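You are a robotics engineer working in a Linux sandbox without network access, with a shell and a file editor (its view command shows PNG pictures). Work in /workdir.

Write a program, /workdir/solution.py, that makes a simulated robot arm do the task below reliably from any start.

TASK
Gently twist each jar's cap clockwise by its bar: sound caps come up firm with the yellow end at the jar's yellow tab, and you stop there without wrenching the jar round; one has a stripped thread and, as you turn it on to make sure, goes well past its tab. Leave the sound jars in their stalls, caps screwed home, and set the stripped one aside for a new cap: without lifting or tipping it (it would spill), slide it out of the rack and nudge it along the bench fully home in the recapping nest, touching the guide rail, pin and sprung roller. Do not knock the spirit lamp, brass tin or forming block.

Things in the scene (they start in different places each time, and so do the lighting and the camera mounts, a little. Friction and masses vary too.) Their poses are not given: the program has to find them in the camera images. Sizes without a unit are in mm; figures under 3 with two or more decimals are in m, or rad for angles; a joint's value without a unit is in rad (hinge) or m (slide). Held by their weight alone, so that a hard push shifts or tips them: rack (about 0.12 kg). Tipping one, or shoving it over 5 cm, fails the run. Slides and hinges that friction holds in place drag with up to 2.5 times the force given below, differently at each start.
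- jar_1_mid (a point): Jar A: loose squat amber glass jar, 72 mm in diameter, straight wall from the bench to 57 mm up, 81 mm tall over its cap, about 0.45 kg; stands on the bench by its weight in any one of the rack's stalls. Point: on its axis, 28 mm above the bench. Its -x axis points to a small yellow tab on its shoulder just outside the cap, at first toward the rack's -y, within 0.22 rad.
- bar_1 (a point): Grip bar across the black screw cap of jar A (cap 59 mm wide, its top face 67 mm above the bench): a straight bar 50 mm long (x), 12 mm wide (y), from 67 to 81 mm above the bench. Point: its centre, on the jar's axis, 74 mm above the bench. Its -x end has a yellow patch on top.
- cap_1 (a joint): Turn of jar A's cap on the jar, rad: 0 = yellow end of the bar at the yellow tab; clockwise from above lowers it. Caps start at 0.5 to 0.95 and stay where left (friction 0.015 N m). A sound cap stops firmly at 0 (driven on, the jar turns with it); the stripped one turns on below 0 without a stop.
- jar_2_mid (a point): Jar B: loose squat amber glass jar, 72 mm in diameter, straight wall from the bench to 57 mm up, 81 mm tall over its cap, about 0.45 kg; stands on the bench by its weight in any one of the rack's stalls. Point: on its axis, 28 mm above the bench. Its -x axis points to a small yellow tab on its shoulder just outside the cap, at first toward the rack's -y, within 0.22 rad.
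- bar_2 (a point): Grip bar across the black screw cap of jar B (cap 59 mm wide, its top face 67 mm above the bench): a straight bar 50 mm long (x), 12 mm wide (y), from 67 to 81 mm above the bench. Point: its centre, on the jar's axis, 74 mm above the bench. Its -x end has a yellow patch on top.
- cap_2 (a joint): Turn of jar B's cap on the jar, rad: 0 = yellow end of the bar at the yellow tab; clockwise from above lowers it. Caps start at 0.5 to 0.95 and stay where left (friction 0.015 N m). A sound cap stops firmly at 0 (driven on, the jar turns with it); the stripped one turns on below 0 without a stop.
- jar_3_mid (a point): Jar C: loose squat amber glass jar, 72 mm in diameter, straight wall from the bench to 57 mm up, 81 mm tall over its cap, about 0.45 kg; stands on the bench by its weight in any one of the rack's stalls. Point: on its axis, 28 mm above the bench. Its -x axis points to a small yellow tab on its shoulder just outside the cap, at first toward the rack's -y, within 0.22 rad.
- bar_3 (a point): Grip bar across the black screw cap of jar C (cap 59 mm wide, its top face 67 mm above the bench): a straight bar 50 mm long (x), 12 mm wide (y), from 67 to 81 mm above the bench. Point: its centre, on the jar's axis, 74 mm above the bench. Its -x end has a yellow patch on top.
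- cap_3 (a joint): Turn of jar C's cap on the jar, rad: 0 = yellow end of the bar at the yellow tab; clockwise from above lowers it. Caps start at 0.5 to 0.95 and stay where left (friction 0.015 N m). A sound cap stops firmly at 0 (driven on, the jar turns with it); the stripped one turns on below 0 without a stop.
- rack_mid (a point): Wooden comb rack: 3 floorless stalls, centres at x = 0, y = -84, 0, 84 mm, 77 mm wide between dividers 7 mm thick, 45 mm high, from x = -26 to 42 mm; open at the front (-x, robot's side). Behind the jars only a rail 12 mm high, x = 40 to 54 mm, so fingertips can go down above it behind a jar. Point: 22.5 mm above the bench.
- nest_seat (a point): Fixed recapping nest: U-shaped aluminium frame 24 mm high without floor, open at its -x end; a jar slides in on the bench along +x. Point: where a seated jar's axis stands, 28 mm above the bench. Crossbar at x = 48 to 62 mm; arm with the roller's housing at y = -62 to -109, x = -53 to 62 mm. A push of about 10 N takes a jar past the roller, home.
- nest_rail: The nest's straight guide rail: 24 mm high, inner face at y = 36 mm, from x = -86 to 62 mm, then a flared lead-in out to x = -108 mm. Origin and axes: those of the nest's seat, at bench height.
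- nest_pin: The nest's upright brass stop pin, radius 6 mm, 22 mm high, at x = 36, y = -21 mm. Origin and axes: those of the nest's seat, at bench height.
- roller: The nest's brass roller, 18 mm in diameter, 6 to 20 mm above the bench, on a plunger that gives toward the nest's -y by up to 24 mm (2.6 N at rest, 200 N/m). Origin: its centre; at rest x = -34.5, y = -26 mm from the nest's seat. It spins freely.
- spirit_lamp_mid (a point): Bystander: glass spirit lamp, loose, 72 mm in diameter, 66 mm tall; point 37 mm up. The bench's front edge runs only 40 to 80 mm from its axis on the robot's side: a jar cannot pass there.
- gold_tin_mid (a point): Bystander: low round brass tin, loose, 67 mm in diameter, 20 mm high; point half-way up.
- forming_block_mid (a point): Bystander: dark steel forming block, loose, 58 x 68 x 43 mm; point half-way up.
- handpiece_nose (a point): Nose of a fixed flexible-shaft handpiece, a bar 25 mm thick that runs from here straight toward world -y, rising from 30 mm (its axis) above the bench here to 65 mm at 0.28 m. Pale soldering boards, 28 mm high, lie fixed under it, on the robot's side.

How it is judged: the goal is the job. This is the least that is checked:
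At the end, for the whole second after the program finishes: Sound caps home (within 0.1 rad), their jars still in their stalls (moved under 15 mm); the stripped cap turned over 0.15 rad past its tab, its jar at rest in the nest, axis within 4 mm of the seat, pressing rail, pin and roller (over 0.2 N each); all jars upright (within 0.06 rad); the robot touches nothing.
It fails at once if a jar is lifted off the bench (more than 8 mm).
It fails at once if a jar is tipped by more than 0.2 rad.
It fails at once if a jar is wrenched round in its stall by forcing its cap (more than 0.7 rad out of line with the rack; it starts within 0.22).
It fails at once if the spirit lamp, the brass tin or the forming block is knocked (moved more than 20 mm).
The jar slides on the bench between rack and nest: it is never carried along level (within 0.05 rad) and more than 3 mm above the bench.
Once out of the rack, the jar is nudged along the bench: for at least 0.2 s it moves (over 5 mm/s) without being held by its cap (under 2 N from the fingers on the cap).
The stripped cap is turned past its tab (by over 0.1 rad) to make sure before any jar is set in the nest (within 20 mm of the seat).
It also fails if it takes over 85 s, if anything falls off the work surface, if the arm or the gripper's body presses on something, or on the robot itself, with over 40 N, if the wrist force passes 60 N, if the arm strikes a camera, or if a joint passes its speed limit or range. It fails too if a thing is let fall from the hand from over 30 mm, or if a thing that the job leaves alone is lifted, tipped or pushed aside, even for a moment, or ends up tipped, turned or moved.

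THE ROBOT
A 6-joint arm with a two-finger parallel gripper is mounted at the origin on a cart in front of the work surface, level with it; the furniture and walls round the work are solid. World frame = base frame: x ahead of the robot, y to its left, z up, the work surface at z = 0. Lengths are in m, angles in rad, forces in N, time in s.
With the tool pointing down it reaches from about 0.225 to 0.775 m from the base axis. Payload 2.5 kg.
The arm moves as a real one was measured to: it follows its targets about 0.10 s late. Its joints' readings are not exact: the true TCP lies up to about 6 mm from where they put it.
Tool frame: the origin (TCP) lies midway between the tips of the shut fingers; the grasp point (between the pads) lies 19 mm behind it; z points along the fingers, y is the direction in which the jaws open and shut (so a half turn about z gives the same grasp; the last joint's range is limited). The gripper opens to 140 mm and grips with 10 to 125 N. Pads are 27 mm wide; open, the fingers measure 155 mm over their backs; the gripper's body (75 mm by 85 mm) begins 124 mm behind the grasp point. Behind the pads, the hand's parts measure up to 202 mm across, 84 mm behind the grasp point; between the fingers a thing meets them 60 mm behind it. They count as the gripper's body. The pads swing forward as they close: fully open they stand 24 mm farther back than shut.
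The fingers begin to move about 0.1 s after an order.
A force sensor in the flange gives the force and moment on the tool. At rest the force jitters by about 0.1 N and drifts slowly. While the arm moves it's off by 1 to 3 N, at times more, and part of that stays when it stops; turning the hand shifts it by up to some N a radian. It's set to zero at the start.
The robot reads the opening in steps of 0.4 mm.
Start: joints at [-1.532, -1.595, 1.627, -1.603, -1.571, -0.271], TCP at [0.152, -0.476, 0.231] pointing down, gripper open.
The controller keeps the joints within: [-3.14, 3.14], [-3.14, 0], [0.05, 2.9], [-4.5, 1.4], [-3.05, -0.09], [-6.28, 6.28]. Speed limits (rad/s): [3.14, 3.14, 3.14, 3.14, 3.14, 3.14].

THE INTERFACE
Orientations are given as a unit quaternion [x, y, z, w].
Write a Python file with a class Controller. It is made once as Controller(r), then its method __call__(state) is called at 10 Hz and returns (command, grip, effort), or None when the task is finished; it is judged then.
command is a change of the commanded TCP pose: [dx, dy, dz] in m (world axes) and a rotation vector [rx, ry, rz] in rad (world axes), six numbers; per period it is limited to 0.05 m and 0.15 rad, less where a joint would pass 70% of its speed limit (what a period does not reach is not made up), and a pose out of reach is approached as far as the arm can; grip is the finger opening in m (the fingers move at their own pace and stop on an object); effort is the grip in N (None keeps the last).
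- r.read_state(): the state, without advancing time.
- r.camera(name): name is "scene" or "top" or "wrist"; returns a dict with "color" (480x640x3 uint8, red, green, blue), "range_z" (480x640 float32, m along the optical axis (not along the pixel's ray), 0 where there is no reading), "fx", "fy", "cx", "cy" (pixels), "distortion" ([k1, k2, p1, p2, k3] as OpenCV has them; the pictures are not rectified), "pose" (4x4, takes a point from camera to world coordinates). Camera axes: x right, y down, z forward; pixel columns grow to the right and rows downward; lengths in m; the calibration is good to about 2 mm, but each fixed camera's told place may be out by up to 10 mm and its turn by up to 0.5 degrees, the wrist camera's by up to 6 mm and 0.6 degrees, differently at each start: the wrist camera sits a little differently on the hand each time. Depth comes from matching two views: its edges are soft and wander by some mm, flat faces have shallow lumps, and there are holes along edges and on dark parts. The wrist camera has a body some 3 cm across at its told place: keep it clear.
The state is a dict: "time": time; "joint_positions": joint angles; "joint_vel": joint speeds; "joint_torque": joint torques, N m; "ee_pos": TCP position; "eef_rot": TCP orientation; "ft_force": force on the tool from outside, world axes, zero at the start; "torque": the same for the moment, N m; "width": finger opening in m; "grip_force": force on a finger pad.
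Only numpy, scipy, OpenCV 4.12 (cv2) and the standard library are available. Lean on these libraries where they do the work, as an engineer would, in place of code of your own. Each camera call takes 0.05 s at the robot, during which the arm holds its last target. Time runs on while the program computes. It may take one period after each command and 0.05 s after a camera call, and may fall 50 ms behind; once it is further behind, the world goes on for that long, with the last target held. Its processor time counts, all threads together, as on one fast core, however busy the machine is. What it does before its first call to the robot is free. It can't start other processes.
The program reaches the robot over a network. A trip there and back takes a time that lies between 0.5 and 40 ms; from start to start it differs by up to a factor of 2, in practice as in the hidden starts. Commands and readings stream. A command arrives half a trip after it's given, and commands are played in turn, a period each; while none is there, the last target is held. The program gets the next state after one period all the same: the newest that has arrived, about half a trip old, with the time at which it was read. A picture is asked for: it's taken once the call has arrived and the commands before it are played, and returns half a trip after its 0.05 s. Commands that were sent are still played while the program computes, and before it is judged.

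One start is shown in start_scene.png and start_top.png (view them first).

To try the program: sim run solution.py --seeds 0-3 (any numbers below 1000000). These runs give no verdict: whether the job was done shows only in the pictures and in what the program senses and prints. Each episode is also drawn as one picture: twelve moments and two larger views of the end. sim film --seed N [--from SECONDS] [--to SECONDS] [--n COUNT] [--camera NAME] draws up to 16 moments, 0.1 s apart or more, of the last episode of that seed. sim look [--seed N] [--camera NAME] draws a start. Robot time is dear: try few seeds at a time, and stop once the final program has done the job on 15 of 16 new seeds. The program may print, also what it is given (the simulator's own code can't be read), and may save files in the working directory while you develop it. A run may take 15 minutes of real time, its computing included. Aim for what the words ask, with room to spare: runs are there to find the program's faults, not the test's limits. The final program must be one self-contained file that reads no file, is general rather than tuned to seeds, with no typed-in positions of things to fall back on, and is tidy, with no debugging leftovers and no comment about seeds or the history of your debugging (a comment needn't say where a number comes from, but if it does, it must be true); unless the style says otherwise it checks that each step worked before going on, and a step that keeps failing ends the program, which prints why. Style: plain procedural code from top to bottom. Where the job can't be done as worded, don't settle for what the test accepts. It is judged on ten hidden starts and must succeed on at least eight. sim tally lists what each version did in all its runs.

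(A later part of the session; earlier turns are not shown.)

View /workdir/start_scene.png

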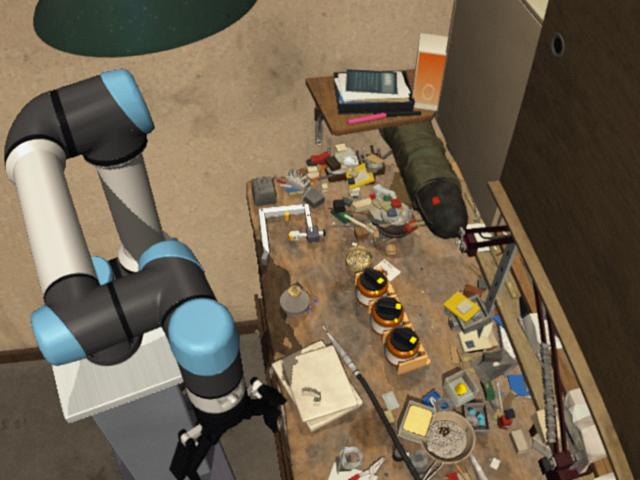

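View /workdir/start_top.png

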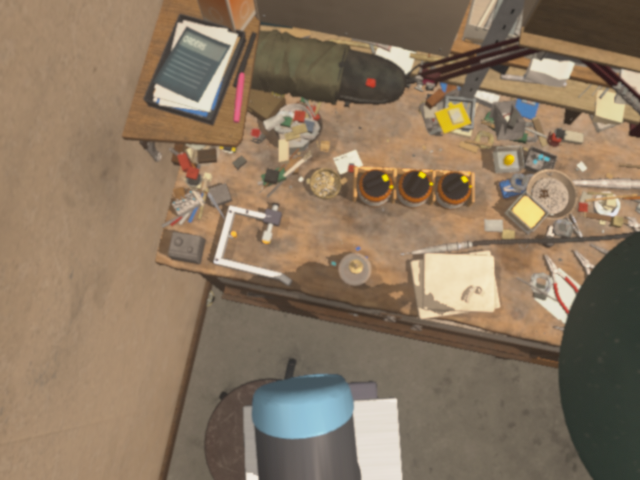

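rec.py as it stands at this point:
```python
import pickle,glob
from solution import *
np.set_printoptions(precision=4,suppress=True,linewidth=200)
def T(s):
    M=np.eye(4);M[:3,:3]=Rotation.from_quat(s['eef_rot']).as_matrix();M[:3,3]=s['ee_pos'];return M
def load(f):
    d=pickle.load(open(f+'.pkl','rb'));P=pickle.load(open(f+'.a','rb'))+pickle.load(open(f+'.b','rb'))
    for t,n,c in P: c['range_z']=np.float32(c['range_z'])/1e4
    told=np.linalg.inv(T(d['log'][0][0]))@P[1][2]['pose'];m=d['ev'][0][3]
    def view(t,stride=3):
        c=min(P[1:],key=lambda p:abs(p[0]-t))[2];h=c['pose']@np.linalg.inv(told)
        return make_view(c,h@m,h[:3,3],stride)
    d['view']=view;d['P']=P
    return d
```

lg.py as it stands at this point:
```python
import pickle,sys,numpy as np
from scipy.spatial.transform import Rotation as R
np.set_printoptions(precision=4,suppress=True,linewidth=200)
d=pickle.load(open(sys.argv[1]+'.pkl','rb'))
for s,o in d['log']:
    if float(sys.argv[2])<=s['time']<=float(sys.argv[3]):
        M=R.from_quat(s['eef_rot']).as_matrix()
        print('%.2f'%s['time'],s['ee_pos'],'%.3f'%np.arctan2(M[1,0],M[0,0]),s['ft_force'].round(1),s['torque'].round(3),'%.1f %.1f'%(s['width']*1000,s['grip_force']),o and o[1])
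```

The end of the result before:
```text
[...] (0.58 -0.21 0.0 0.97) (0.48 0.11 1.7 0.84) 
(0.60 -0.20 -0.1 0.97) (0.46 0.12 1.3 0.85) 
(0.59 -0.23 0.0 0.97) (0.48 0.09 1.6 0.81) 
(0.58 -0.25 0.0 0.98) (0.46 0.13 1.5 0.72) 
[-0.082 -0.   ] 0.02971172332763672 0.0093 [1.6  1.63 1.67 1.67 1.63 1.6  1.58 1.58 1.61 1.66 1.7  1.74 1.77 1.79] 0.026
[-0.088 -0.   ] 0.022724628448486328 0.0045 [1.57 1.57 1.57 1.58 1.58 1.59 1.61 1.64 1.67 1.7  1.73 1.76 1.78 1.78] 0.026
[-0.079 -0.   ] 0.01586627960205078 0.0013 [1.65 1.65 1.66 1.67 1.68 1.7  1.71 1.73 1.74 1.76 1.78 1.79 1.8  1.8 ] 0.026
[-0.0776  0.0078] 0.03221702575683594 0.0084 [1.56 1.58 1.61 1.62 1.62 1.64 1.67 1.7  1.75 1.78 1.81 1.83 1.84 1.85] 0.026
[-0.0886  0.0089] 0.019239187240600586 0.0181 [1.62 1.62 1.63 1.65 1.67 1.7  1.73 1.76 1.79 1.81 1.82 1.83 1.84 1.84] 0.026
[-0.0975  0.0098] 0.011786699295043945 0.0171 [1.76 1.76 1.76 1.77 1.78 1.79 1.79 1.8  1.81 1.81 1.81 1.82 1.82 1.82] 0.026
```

```bash
cd /workdir; rm d/r*; cat solution.py wrapper.txt > dev.py; sim run dev.py --seeds 119,106,132,116,111 | grep -v -e read_cap -e pushing_h
```

```text
seed 119: ran (17.0 s, 0.43 s of it while the program computed)
  peaks (forces smoothed over 0.04 s; joint_speed as a share of its limit): {'wrist_N': 3.52, 'joint_speed': 0.23}
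  printed:
      2.7 calibrate_mount [ 0.0067 -0.0018  0.0039]
      3.3 locate_jar (array([ 0.5885, -0.2906]), array([ 0.8, -7. ]), np.float64(-0.0045))
    stopped: a cap neither comes home nor runs on: it stands at 0.77 rad
    d/r290552
seed 106: ran (54.78 s, 0.64 s of it while the program computed)
  peaks (forces smoothed over 0.04 s; joint_speed as a share of its limit): {'wrist_N': 16.0, 'joint_speed': 0.43}
  printed:
      2.6 calibrate_mount [-0.0002  0.0005  0.003 ]
      3.2 locate_jar (array([ 0.5935, -0.329 ]), array([ 1.5, 11. ]), np.float64(-0.0043))
      9.1 locate_jar (array([ 0.5936, -0.3296]), array([ 0.1, -0.6]), np.float64(-0.0043))
    cap sound, left at +0.003 rad; its jar moved 0.6 mm
      10.6 locate_jar (array([ 0.5948, -0.2453]), array([ 2.8, 10.7]), np.float64(-0.0042))
      16.4 locate_jar (array([ 0.5949, -0.2458]), array([ 0.1, -0.5]), np.float64(-0.0043))
    cap sound, left at +0.004 rad; its jar moved 0.5 mm
      18.0 locate_jar (array([ 0.6012, -0.1614]), array([ 9.2, 10.6]), np.float64(-0.0042))
      26.1 locate_jar (array([ 0.6013, -0.1623]), array([ 0.1, -0.9]), np.float64(-0.0044))
    cap stripped, left at -0.446 rad; its jar moved 0.9 mm
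      27.6 locate_nest (namespace(seat=array([0.4541, 0.099 ]), yaw=np.float64(1.3344461838189712)), namespace(seat=array([0.452, 0.092]), yaw=np.float64(1.3584073464102104)))
      31.0 locate_jar (array([ 0.601 , -0.1624]), array([-0.3, -0.1]), np.float64(-0.0043))
      35.0 locate_jar (array([ 0.5109, -0.1576]), array([0.5, 0.5]), np.float64(-0.0041))
      36.2 plan_path (np.float64(0.196), np.float64(0.0009))
      37.9 locate_jar (array([ 0.5112, -0.1575]), array([0.3, 0.2]), np.float64(-0.0042))
      42.1 locate_jar (array([ 0.4755, -0.0669]), array([ 0.4, -0.2]), np.float64(-0.0042))
      44.5 locate_jar (array([0.4397, 0.0242]), array([ 0.5, -0.2]), np.float64(-0.0041))
      53.2 locate_jar (array([0.4532, 0.1022]), array([-0.9,  3.2]), np.float64(-0.0041))
      53.4 locate_nest (namespace(seat=array([0.4531, 0.1008]), yaw=np.float64(1.341121012027343)), namespace(seat=array([0.4541, 0.099 ]), yaw=np.float64(1.3344461838189712)))
    jar seated 1.4 mm from the seat, its cap at -0.456 rad
    done
    d/r328982
seed 132: ran (53.8 s, 0.76 s of it while the program computed)
  peaks (forces smoothed over 0.04 s; joint_speed as a share of its limit): {'wrist_N': 16.23, 'joint_speed': 0.38}
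  printed:
      2.8 calibrate_mount [ 0.0005 -0.0013  0.0034]
      3.4 locate_jar (array([ 0.5856, -0.2861]), array([-2.4,  9.9]), np.float64(-0.0068))
      9.3 locate_jar (array([ 0.5858, -0.2867]), array([ 0.2, -0.6]), np.float64(-0.0068))
    cap sound, left at +0.004 rad; its jar moved 0.6 mm
      10.8 locate_jar (array([ 0.5847, -0.2029]), array([-3.3,  9.1]), np.float64(-0.0067))
      17.4 locate_jar (array([ 0.5851, -0.2031]), array([ 0.4, -0.2]), np.float64(-0.0067))
    cap sound, left at +0.007 rad; its jar moved 0.4 mm
      18.6 locate_jar (array([ 0.5801, -0.1179]), array([-7.9, 10.1]), np.float64(-0.0067))
      26.2 locate_jar (array([ 0.5803, -0.1185]), array([ 0.2, -0.6]), np.float64(-0.0067))
    cap stripped, left at -0.430 rad; its jar moved 0.7 mm
      28.2 locate_nest (namespace(seat=array([0.4733, 0.0977]), yaw=np.float64(1.7178694949220445)), namespace(seat=array([0.484, 0.088]), yaw=np.float64(1.6584073464102111)))
      31.3 locate_jar (array([ 0.5798, -0.1188]), array([-0.6, -0.3]), np.float64(-0.0067))
      35.1 locate_jar (array([ 0.4976, -0.1208]), array([0.2, 0.4]), np.float64(-0.0061))
      36.4 plan_path (np.float64(0.144), np.float64(0.001))
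      38.5 locate_jar (array([ 0.4979, -0.1201]), array([0.3, 0.7]), np.float64(-0.0067))
      42.2 locate_jar (array([ 0.4943, -0.049 ]), array([ 0.3, -0.2]), np.float64(-0.0061))
      44.3 locate_jar (array([0.4876, 0.0229]), array([ 0.2, -0.1]), np.float64(-0.0061))
      52.1 locate_jar (array([0.4728, 0.1003]), array([-0.5,  2.6]), np.float64(-0.0067))
      52.4 locate_nest (namespace(seat=array([0.4719, 0.0989]), yaw=np.float64(1.7313445091157833)), namespace(seat=array([0.4733, 0.0977]), yaw=np.float64(1.7178694949220445)))
    jar seated 1.6 mm from the seat, its cap at -0.445 rad
    done
    d/r286084
seed 116: ran (56.82 s, 0.59 s of it while the program computed)
  peaks (forces smoothed over 0.04 s; joint_speed as a share of its limit): {'wrist_N': 19.31, 'joint_speed': 0.38}
  printed:
      2.8 calibrate_mount [-0.0049  0.0031  0.0005]
      3.3 locate_jar (array([ 0.586 , -0.2819]), array([ 6. , -1.9]), np.float64(-0.0046))
      9.9 locate_jar (array([ 0.5863, -0.2825]), array([ 0.3, -0.6]), np.float64(-0.0047))
    cap sound, left at +0.002 rad; its jar moved 0.7 mm
      11.3 locate_jar (array([ 0.5829, -0.1984]), array([ 2.9, -2.4]), np.float64(-0.0045))
      19.5 locate_jar (array([ 0.583 , -0.1994]), array([ 0.1, -1. ]), np.float64(-0.0047))
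    cap stripped, left at -0.437 rad; its jar moved 1.0 mm
      21.4 locate_jar (array([ 0.5831, -0.1138]), array([ 3.1, -1.8]), np.float64(-0.0044))
      27.4 locate_jar (array([ 0.5834, -0.1144]), array([ 0.3, -0.6]), np.float64(-0.0046))
    cap sound, left at +0.006 rad; its jar moved 0.7 mm
      29.5 locate_nest (namespace(seat=array([0.4749, 0.0963]), yaw=np.float64(1.3418633007205325)), namespace(seat=array([0.472, 0.104]), yaw=np.float64(1.3584073464102104)))
      32.5 locate_jar (array([ 0.5822, -0.1996]), array([-0.8, -0.2]), np.float64(-0.0047))
      36.4 locate_jar (array([ 0.5   , -0.2006]), array([-0. ,  0.3]), np.float64(-0.0047))
      37.6 plan_path (np.float64(0.226), np.float64(0.0003))
      39.6 locate_jar (array([ 0.5003, -0.1996]), array([0.4, 1. ]), np.float64(-0.0047))
      44.1 locate_jar (array([ 0.4828, -0.0891]), array([0.1, 0. ]), np.float64(-0.0046))
      46.8 locate_jar (array([0.4606, 0.0215]), array([ 0. , -0.1]), np.float64(-0.0045))
      55.2 locate_jar (array([0.4746, 0.099 ]), array([-0.3,  2.7]), np.float64(-0.0045))
      55.4 locate_nest (namespace(seat=array([0.4738, 0.0978]), yaw=np.float64(1.3484075675790257)), namespace(seat=array([0.4749, 0.0963]), yaw=np.float64(1.3418633007205325)))
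    jar seated 1.5 mm from the seat, its cap at -0.443 rad
    done
    d/r281920
seed 111: stopped at 3.35 s: the program stopped with an error, or used up its computing time (3.35 s, 0.39 s of it while the program computed)
  peaks (forces smoothed over 0.04 s; joint_speed as a share of its limit): {'wrist_N': 1.15, 'joint_speed': 0.19}
  printed:
    Traceback (most recent call last):
      File "/workdir/dev.py", line 728, in __call__
        f='d/r%d'%int(abs(REC['ev'][1][3][1])*1e6); print(f)
                          ~~~~~~~~~^^^
    IndexError: list index out of range
    stopped: the fingertips cannot be made out in the wrist camera
seed 106 drawn, picture: /workdir/pics/film_18_106.png
seed 111 drawn, picture: /workdir/pics/film_18_111.png
seed 116 drawn, picture: /workdir/pics/film_18_116.png
seed 119 drawn, picture: /workdir/pics/film_18_119.png
seed 132 drawn, picture: /workdir/pics/film_18_132.png
5 run
```

```bash
cd /workdir; cat > t8.py <<'E'
from rec import *
d=load('d/r290552');ims=[]
g=0.0002*(np.moveaxis(np.indices((400,400)),0,-1)-200)
k=0
for t,n,a,o in d['ev']:
    if n=='read_cap':
        print(round(t,1),np.array(o),o[0]-o[1]);k+=1
        if k>5: continue
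        v=d['view'](t);c=colours_at(v,a[0]+g,TAB_Z);h=cv2.cvtColor(c,cv2.COLOR_RGB2HSV)
        ims.append(np.vstack([np.uint8(c[...,::-1]),cv2.applyColorMap(np.uint8(np.clip((h[...,0]-15)*5,0,255)),cv2.COLORMAP_TURBO)]))
cv2.imwrite('m.png',np.hstack(ims))
E
python3 t8.py; python3 lg.py d/r290552 4 9 | awk 'NR%2==0'; sim look --seed 111 --camera wrist;  sim film --seed 111 --from 2 --to 3 --n 4 --camera wrist
```

View /workdir/m.png

```text
3.3 [-1.2799  0.5843] -1.8642138940908253
7.0 [-1.8552 -1.6299] -0.22528260289277457
9.7 [-0.6876  1.1634] -1.850987619304985
10.1 [-0.7307  1.1281] -1.858789455371764
10.6 [-0.7766  1.0831] -1.8596366195087266
11.0 [-0.8238  1.0359] -1.8596341305735349
11.5 [-0.8701  0.9873] -1.857421316293848
11.9 [-0.915  0.939] -1.8539643678634063
12.4 [-0.9629  0.8976] -1.8604824349812605
12.8 [-1.006   0.8603] -1.866345171382752
13.3 [-1.0517  0.8151] -1.8667786746398474
13.8 [-1.0965  0.7709] -1.8674107082043216
4.13 [ 0.5884 -0.2906  0.0862] -1.279 [-0.1 -0.1  0.5] [-0.008  0.009  0.018] 29.9 0.0 0.03
4.33 [ 0.5885 -0.2906  0.0787] -1.280 [-0.1 -0.7  0.3] [ 0.011  0.025 -0.003] 29.9 0.0 0.03
4.53 [ 0.5884 -0.2905  0.0717] -1.280 [-0.1 -0.3  0.5] [0.02  0.003 0.   ] 29.9 0.0 0.03
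4.73 [ 0.5884 -0.2905  0.0705] -1.280 [ 0.2 -0.3  0.5] [ 0.02   0.014 -0.001] 29.9 0.0 0.0
4.93 [ 0.5883 -0.2907  0.0706] -1.280 [-2.9 -2.6  2.2] [-0.508  0.882  0.006] 10.6 17.8 0.0
5.13 [ 0.588  -0.2908  0.0705] -1.280 [-2.3 -0.2  1.4] [-0.043  0.756 -0.01 ] 10.6 17.8 0.0
5.33 [ 0.5879 -0.2908  0.0704] -1.280 [-1.4 -0.5  0.7] [-0.119  0.447 -0.022] 10.6 17.7 0.0
5.53 [ 0.5877 -0.2908  0.0704] -1.280 [-0.8 -0.6 -0.1] [-0.159  0.217 -0.005] 10.6 17.7 0.0
5.73 [ 0.5877 -0.2908  0.0704] -1.280 [-0.2 -0.6 -0.4] [-0.167  0.014 -0.011] 10.6 17.7 0.0
5.93 [ 0.5877 -0.2908  0.0704] -1.297 [ 0.3 -0.5 -0.5] [-0.172 -0.043  0.023] 10.6 17.7 0.0
6.13 [ 0.5877 -0.2908  0.0704] -1.381 [ 0.4 -1.2 -1. ] [-0.187 -0.118  0.031] 10.6 17.6 0.0
6.33 [ 0.5877 -0.2908  0.0704] -1.521 [ 0.4 -1.8 -0.5] [-0.2   -0.249  0.002] 10.6 17.6 0.0
6.53 [ 0.5878 -0.2908  0.0704] -1.667 [ 0.7 -2.8 -1.4] [-0.254 -0.364  0.011] 10.6 17.6 0.0
6.73 [ 0.5878 -0.2908  0.0704] -1.779 [ 0.9 -2.8 -0.8] [-0.301 -0.446  0.01 ] 10.6 17.6 0.0
6.93 [ 0.5878 -0.2908  0.0704] -1.817 [ 0.7 -3.4 -1.2] [-0.298 -0.484 -0.002] 10.6 17.6 0.0
7.19 [ 0.5878 -0.2908  0.0704] -1.817 [ 0.6 -3.4 -1.1] [-0.219 -0.432 -0.055] 10.6 17.6 0.0
7.39 [ 0.5878 -0.2908  0.0704] -1.783 [ 0.3 -3.4 -1.1] [-0.188 -0.373 -0.07 ] 10.6 17.6 0.0
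7.59 [ 0.5877 -0.2908  0.0704] -1.693 [ 0.1 -2.7 -1. ] [-0.152 -0.286 -0.068] 10.6 17.6 0.0
7.79 [ 0.5877 -0.2908  0.0704] -1.576 [-0.3 -2.3 -0.8] [-0.117 -0.182 -0.049] 10.6 17.6 0.0
7.99 [ 0.5877 -0.2908  0.0704] -1.457 [ 0.4 -1.8 -0.4] [-0.086 -0.067 -0.042] 10.6 17.7 0.0
8.19 [ 0.5877 -0.2908  0.0704] -1.339 [ 0.6 -0.6 -0.9] [-0.099  0.023 -0.051] 10.6 17.7 0.0
8.39 [ 0.5876 -0.2908  0.0704] -1.220 [-0.5  0.  -0.7] [-0.088  0.109 -0.036] 10.6 17.7 0.0
8.59 [ 0.5876 -0.2908  0.0704] -1.102 [-0.9  0.3  0.5] [-0.065  0.176 -0.025] 10.6 17.7 0.0
8.79 [ 0.5876 -0.2908  0.0704] -0.983 [-1.   0.8  0. ] [-0.074  0.236 -0.046] 10.6 17.7 0.0
8.99 [ 0.5876 -0.2908  0.0704] -0.865 [-0.8  0.6 -0.3] [-0.165  0.127 -0.034] 10.6 17.7 0.0
picture: /workdir/pics/look_56.png
picture: /workdir/pics/part_2_111.png
```

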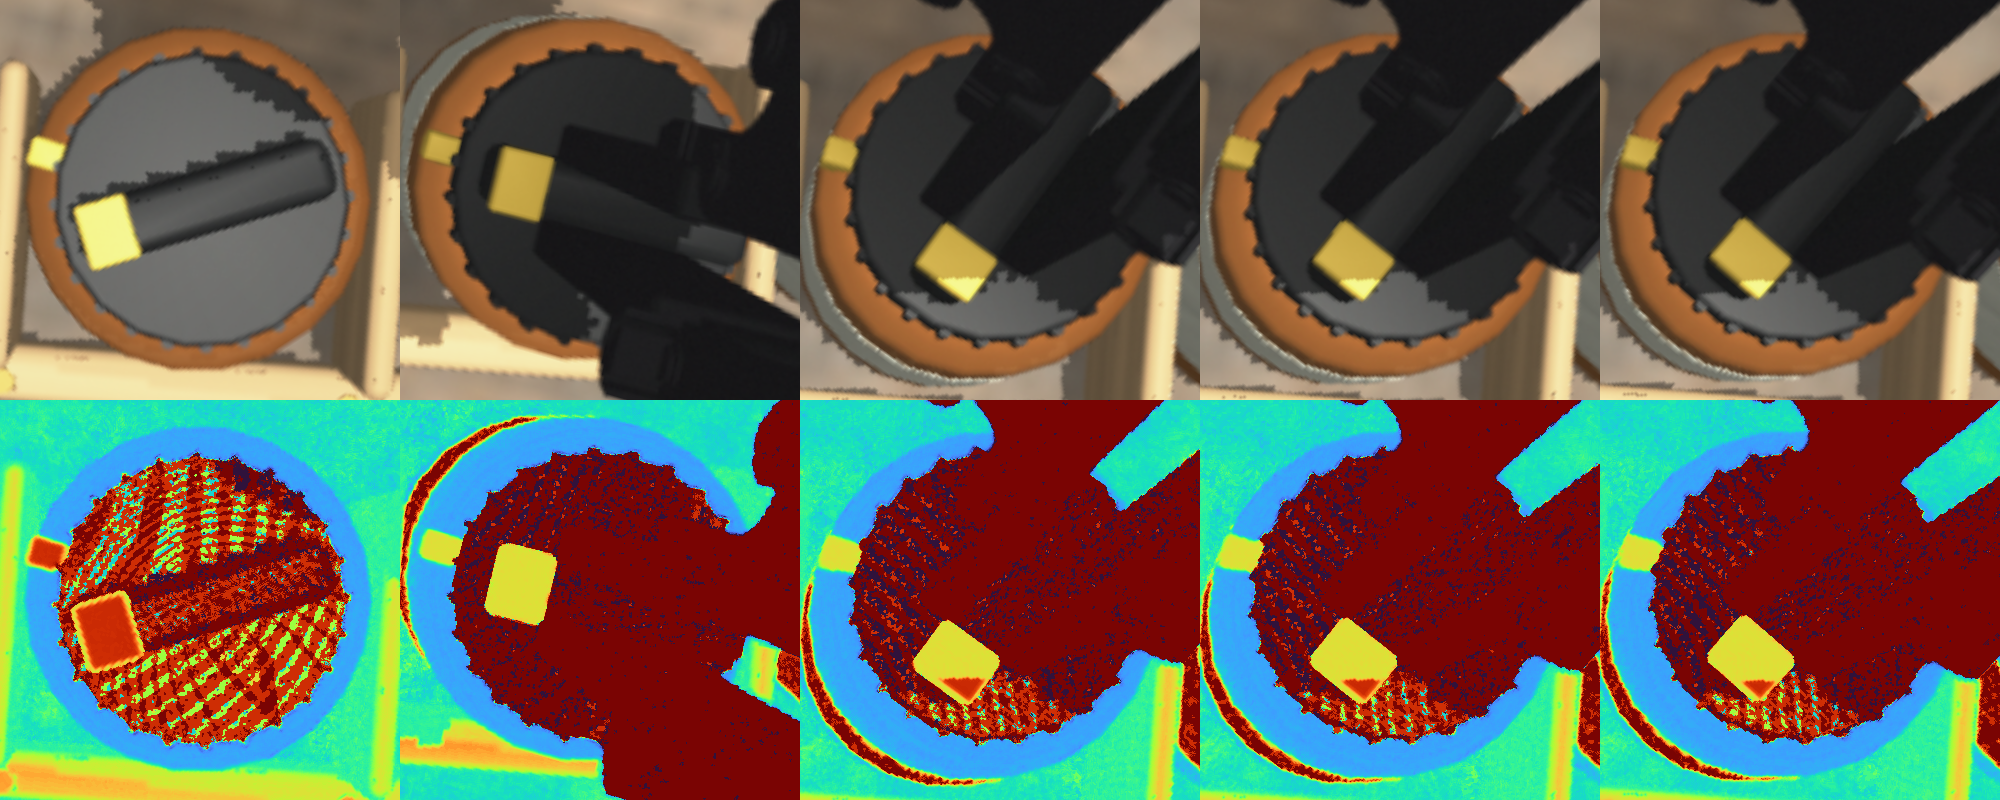

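View /workdir/pics/look_56.png

View /workdir/pics/part_2_111.png

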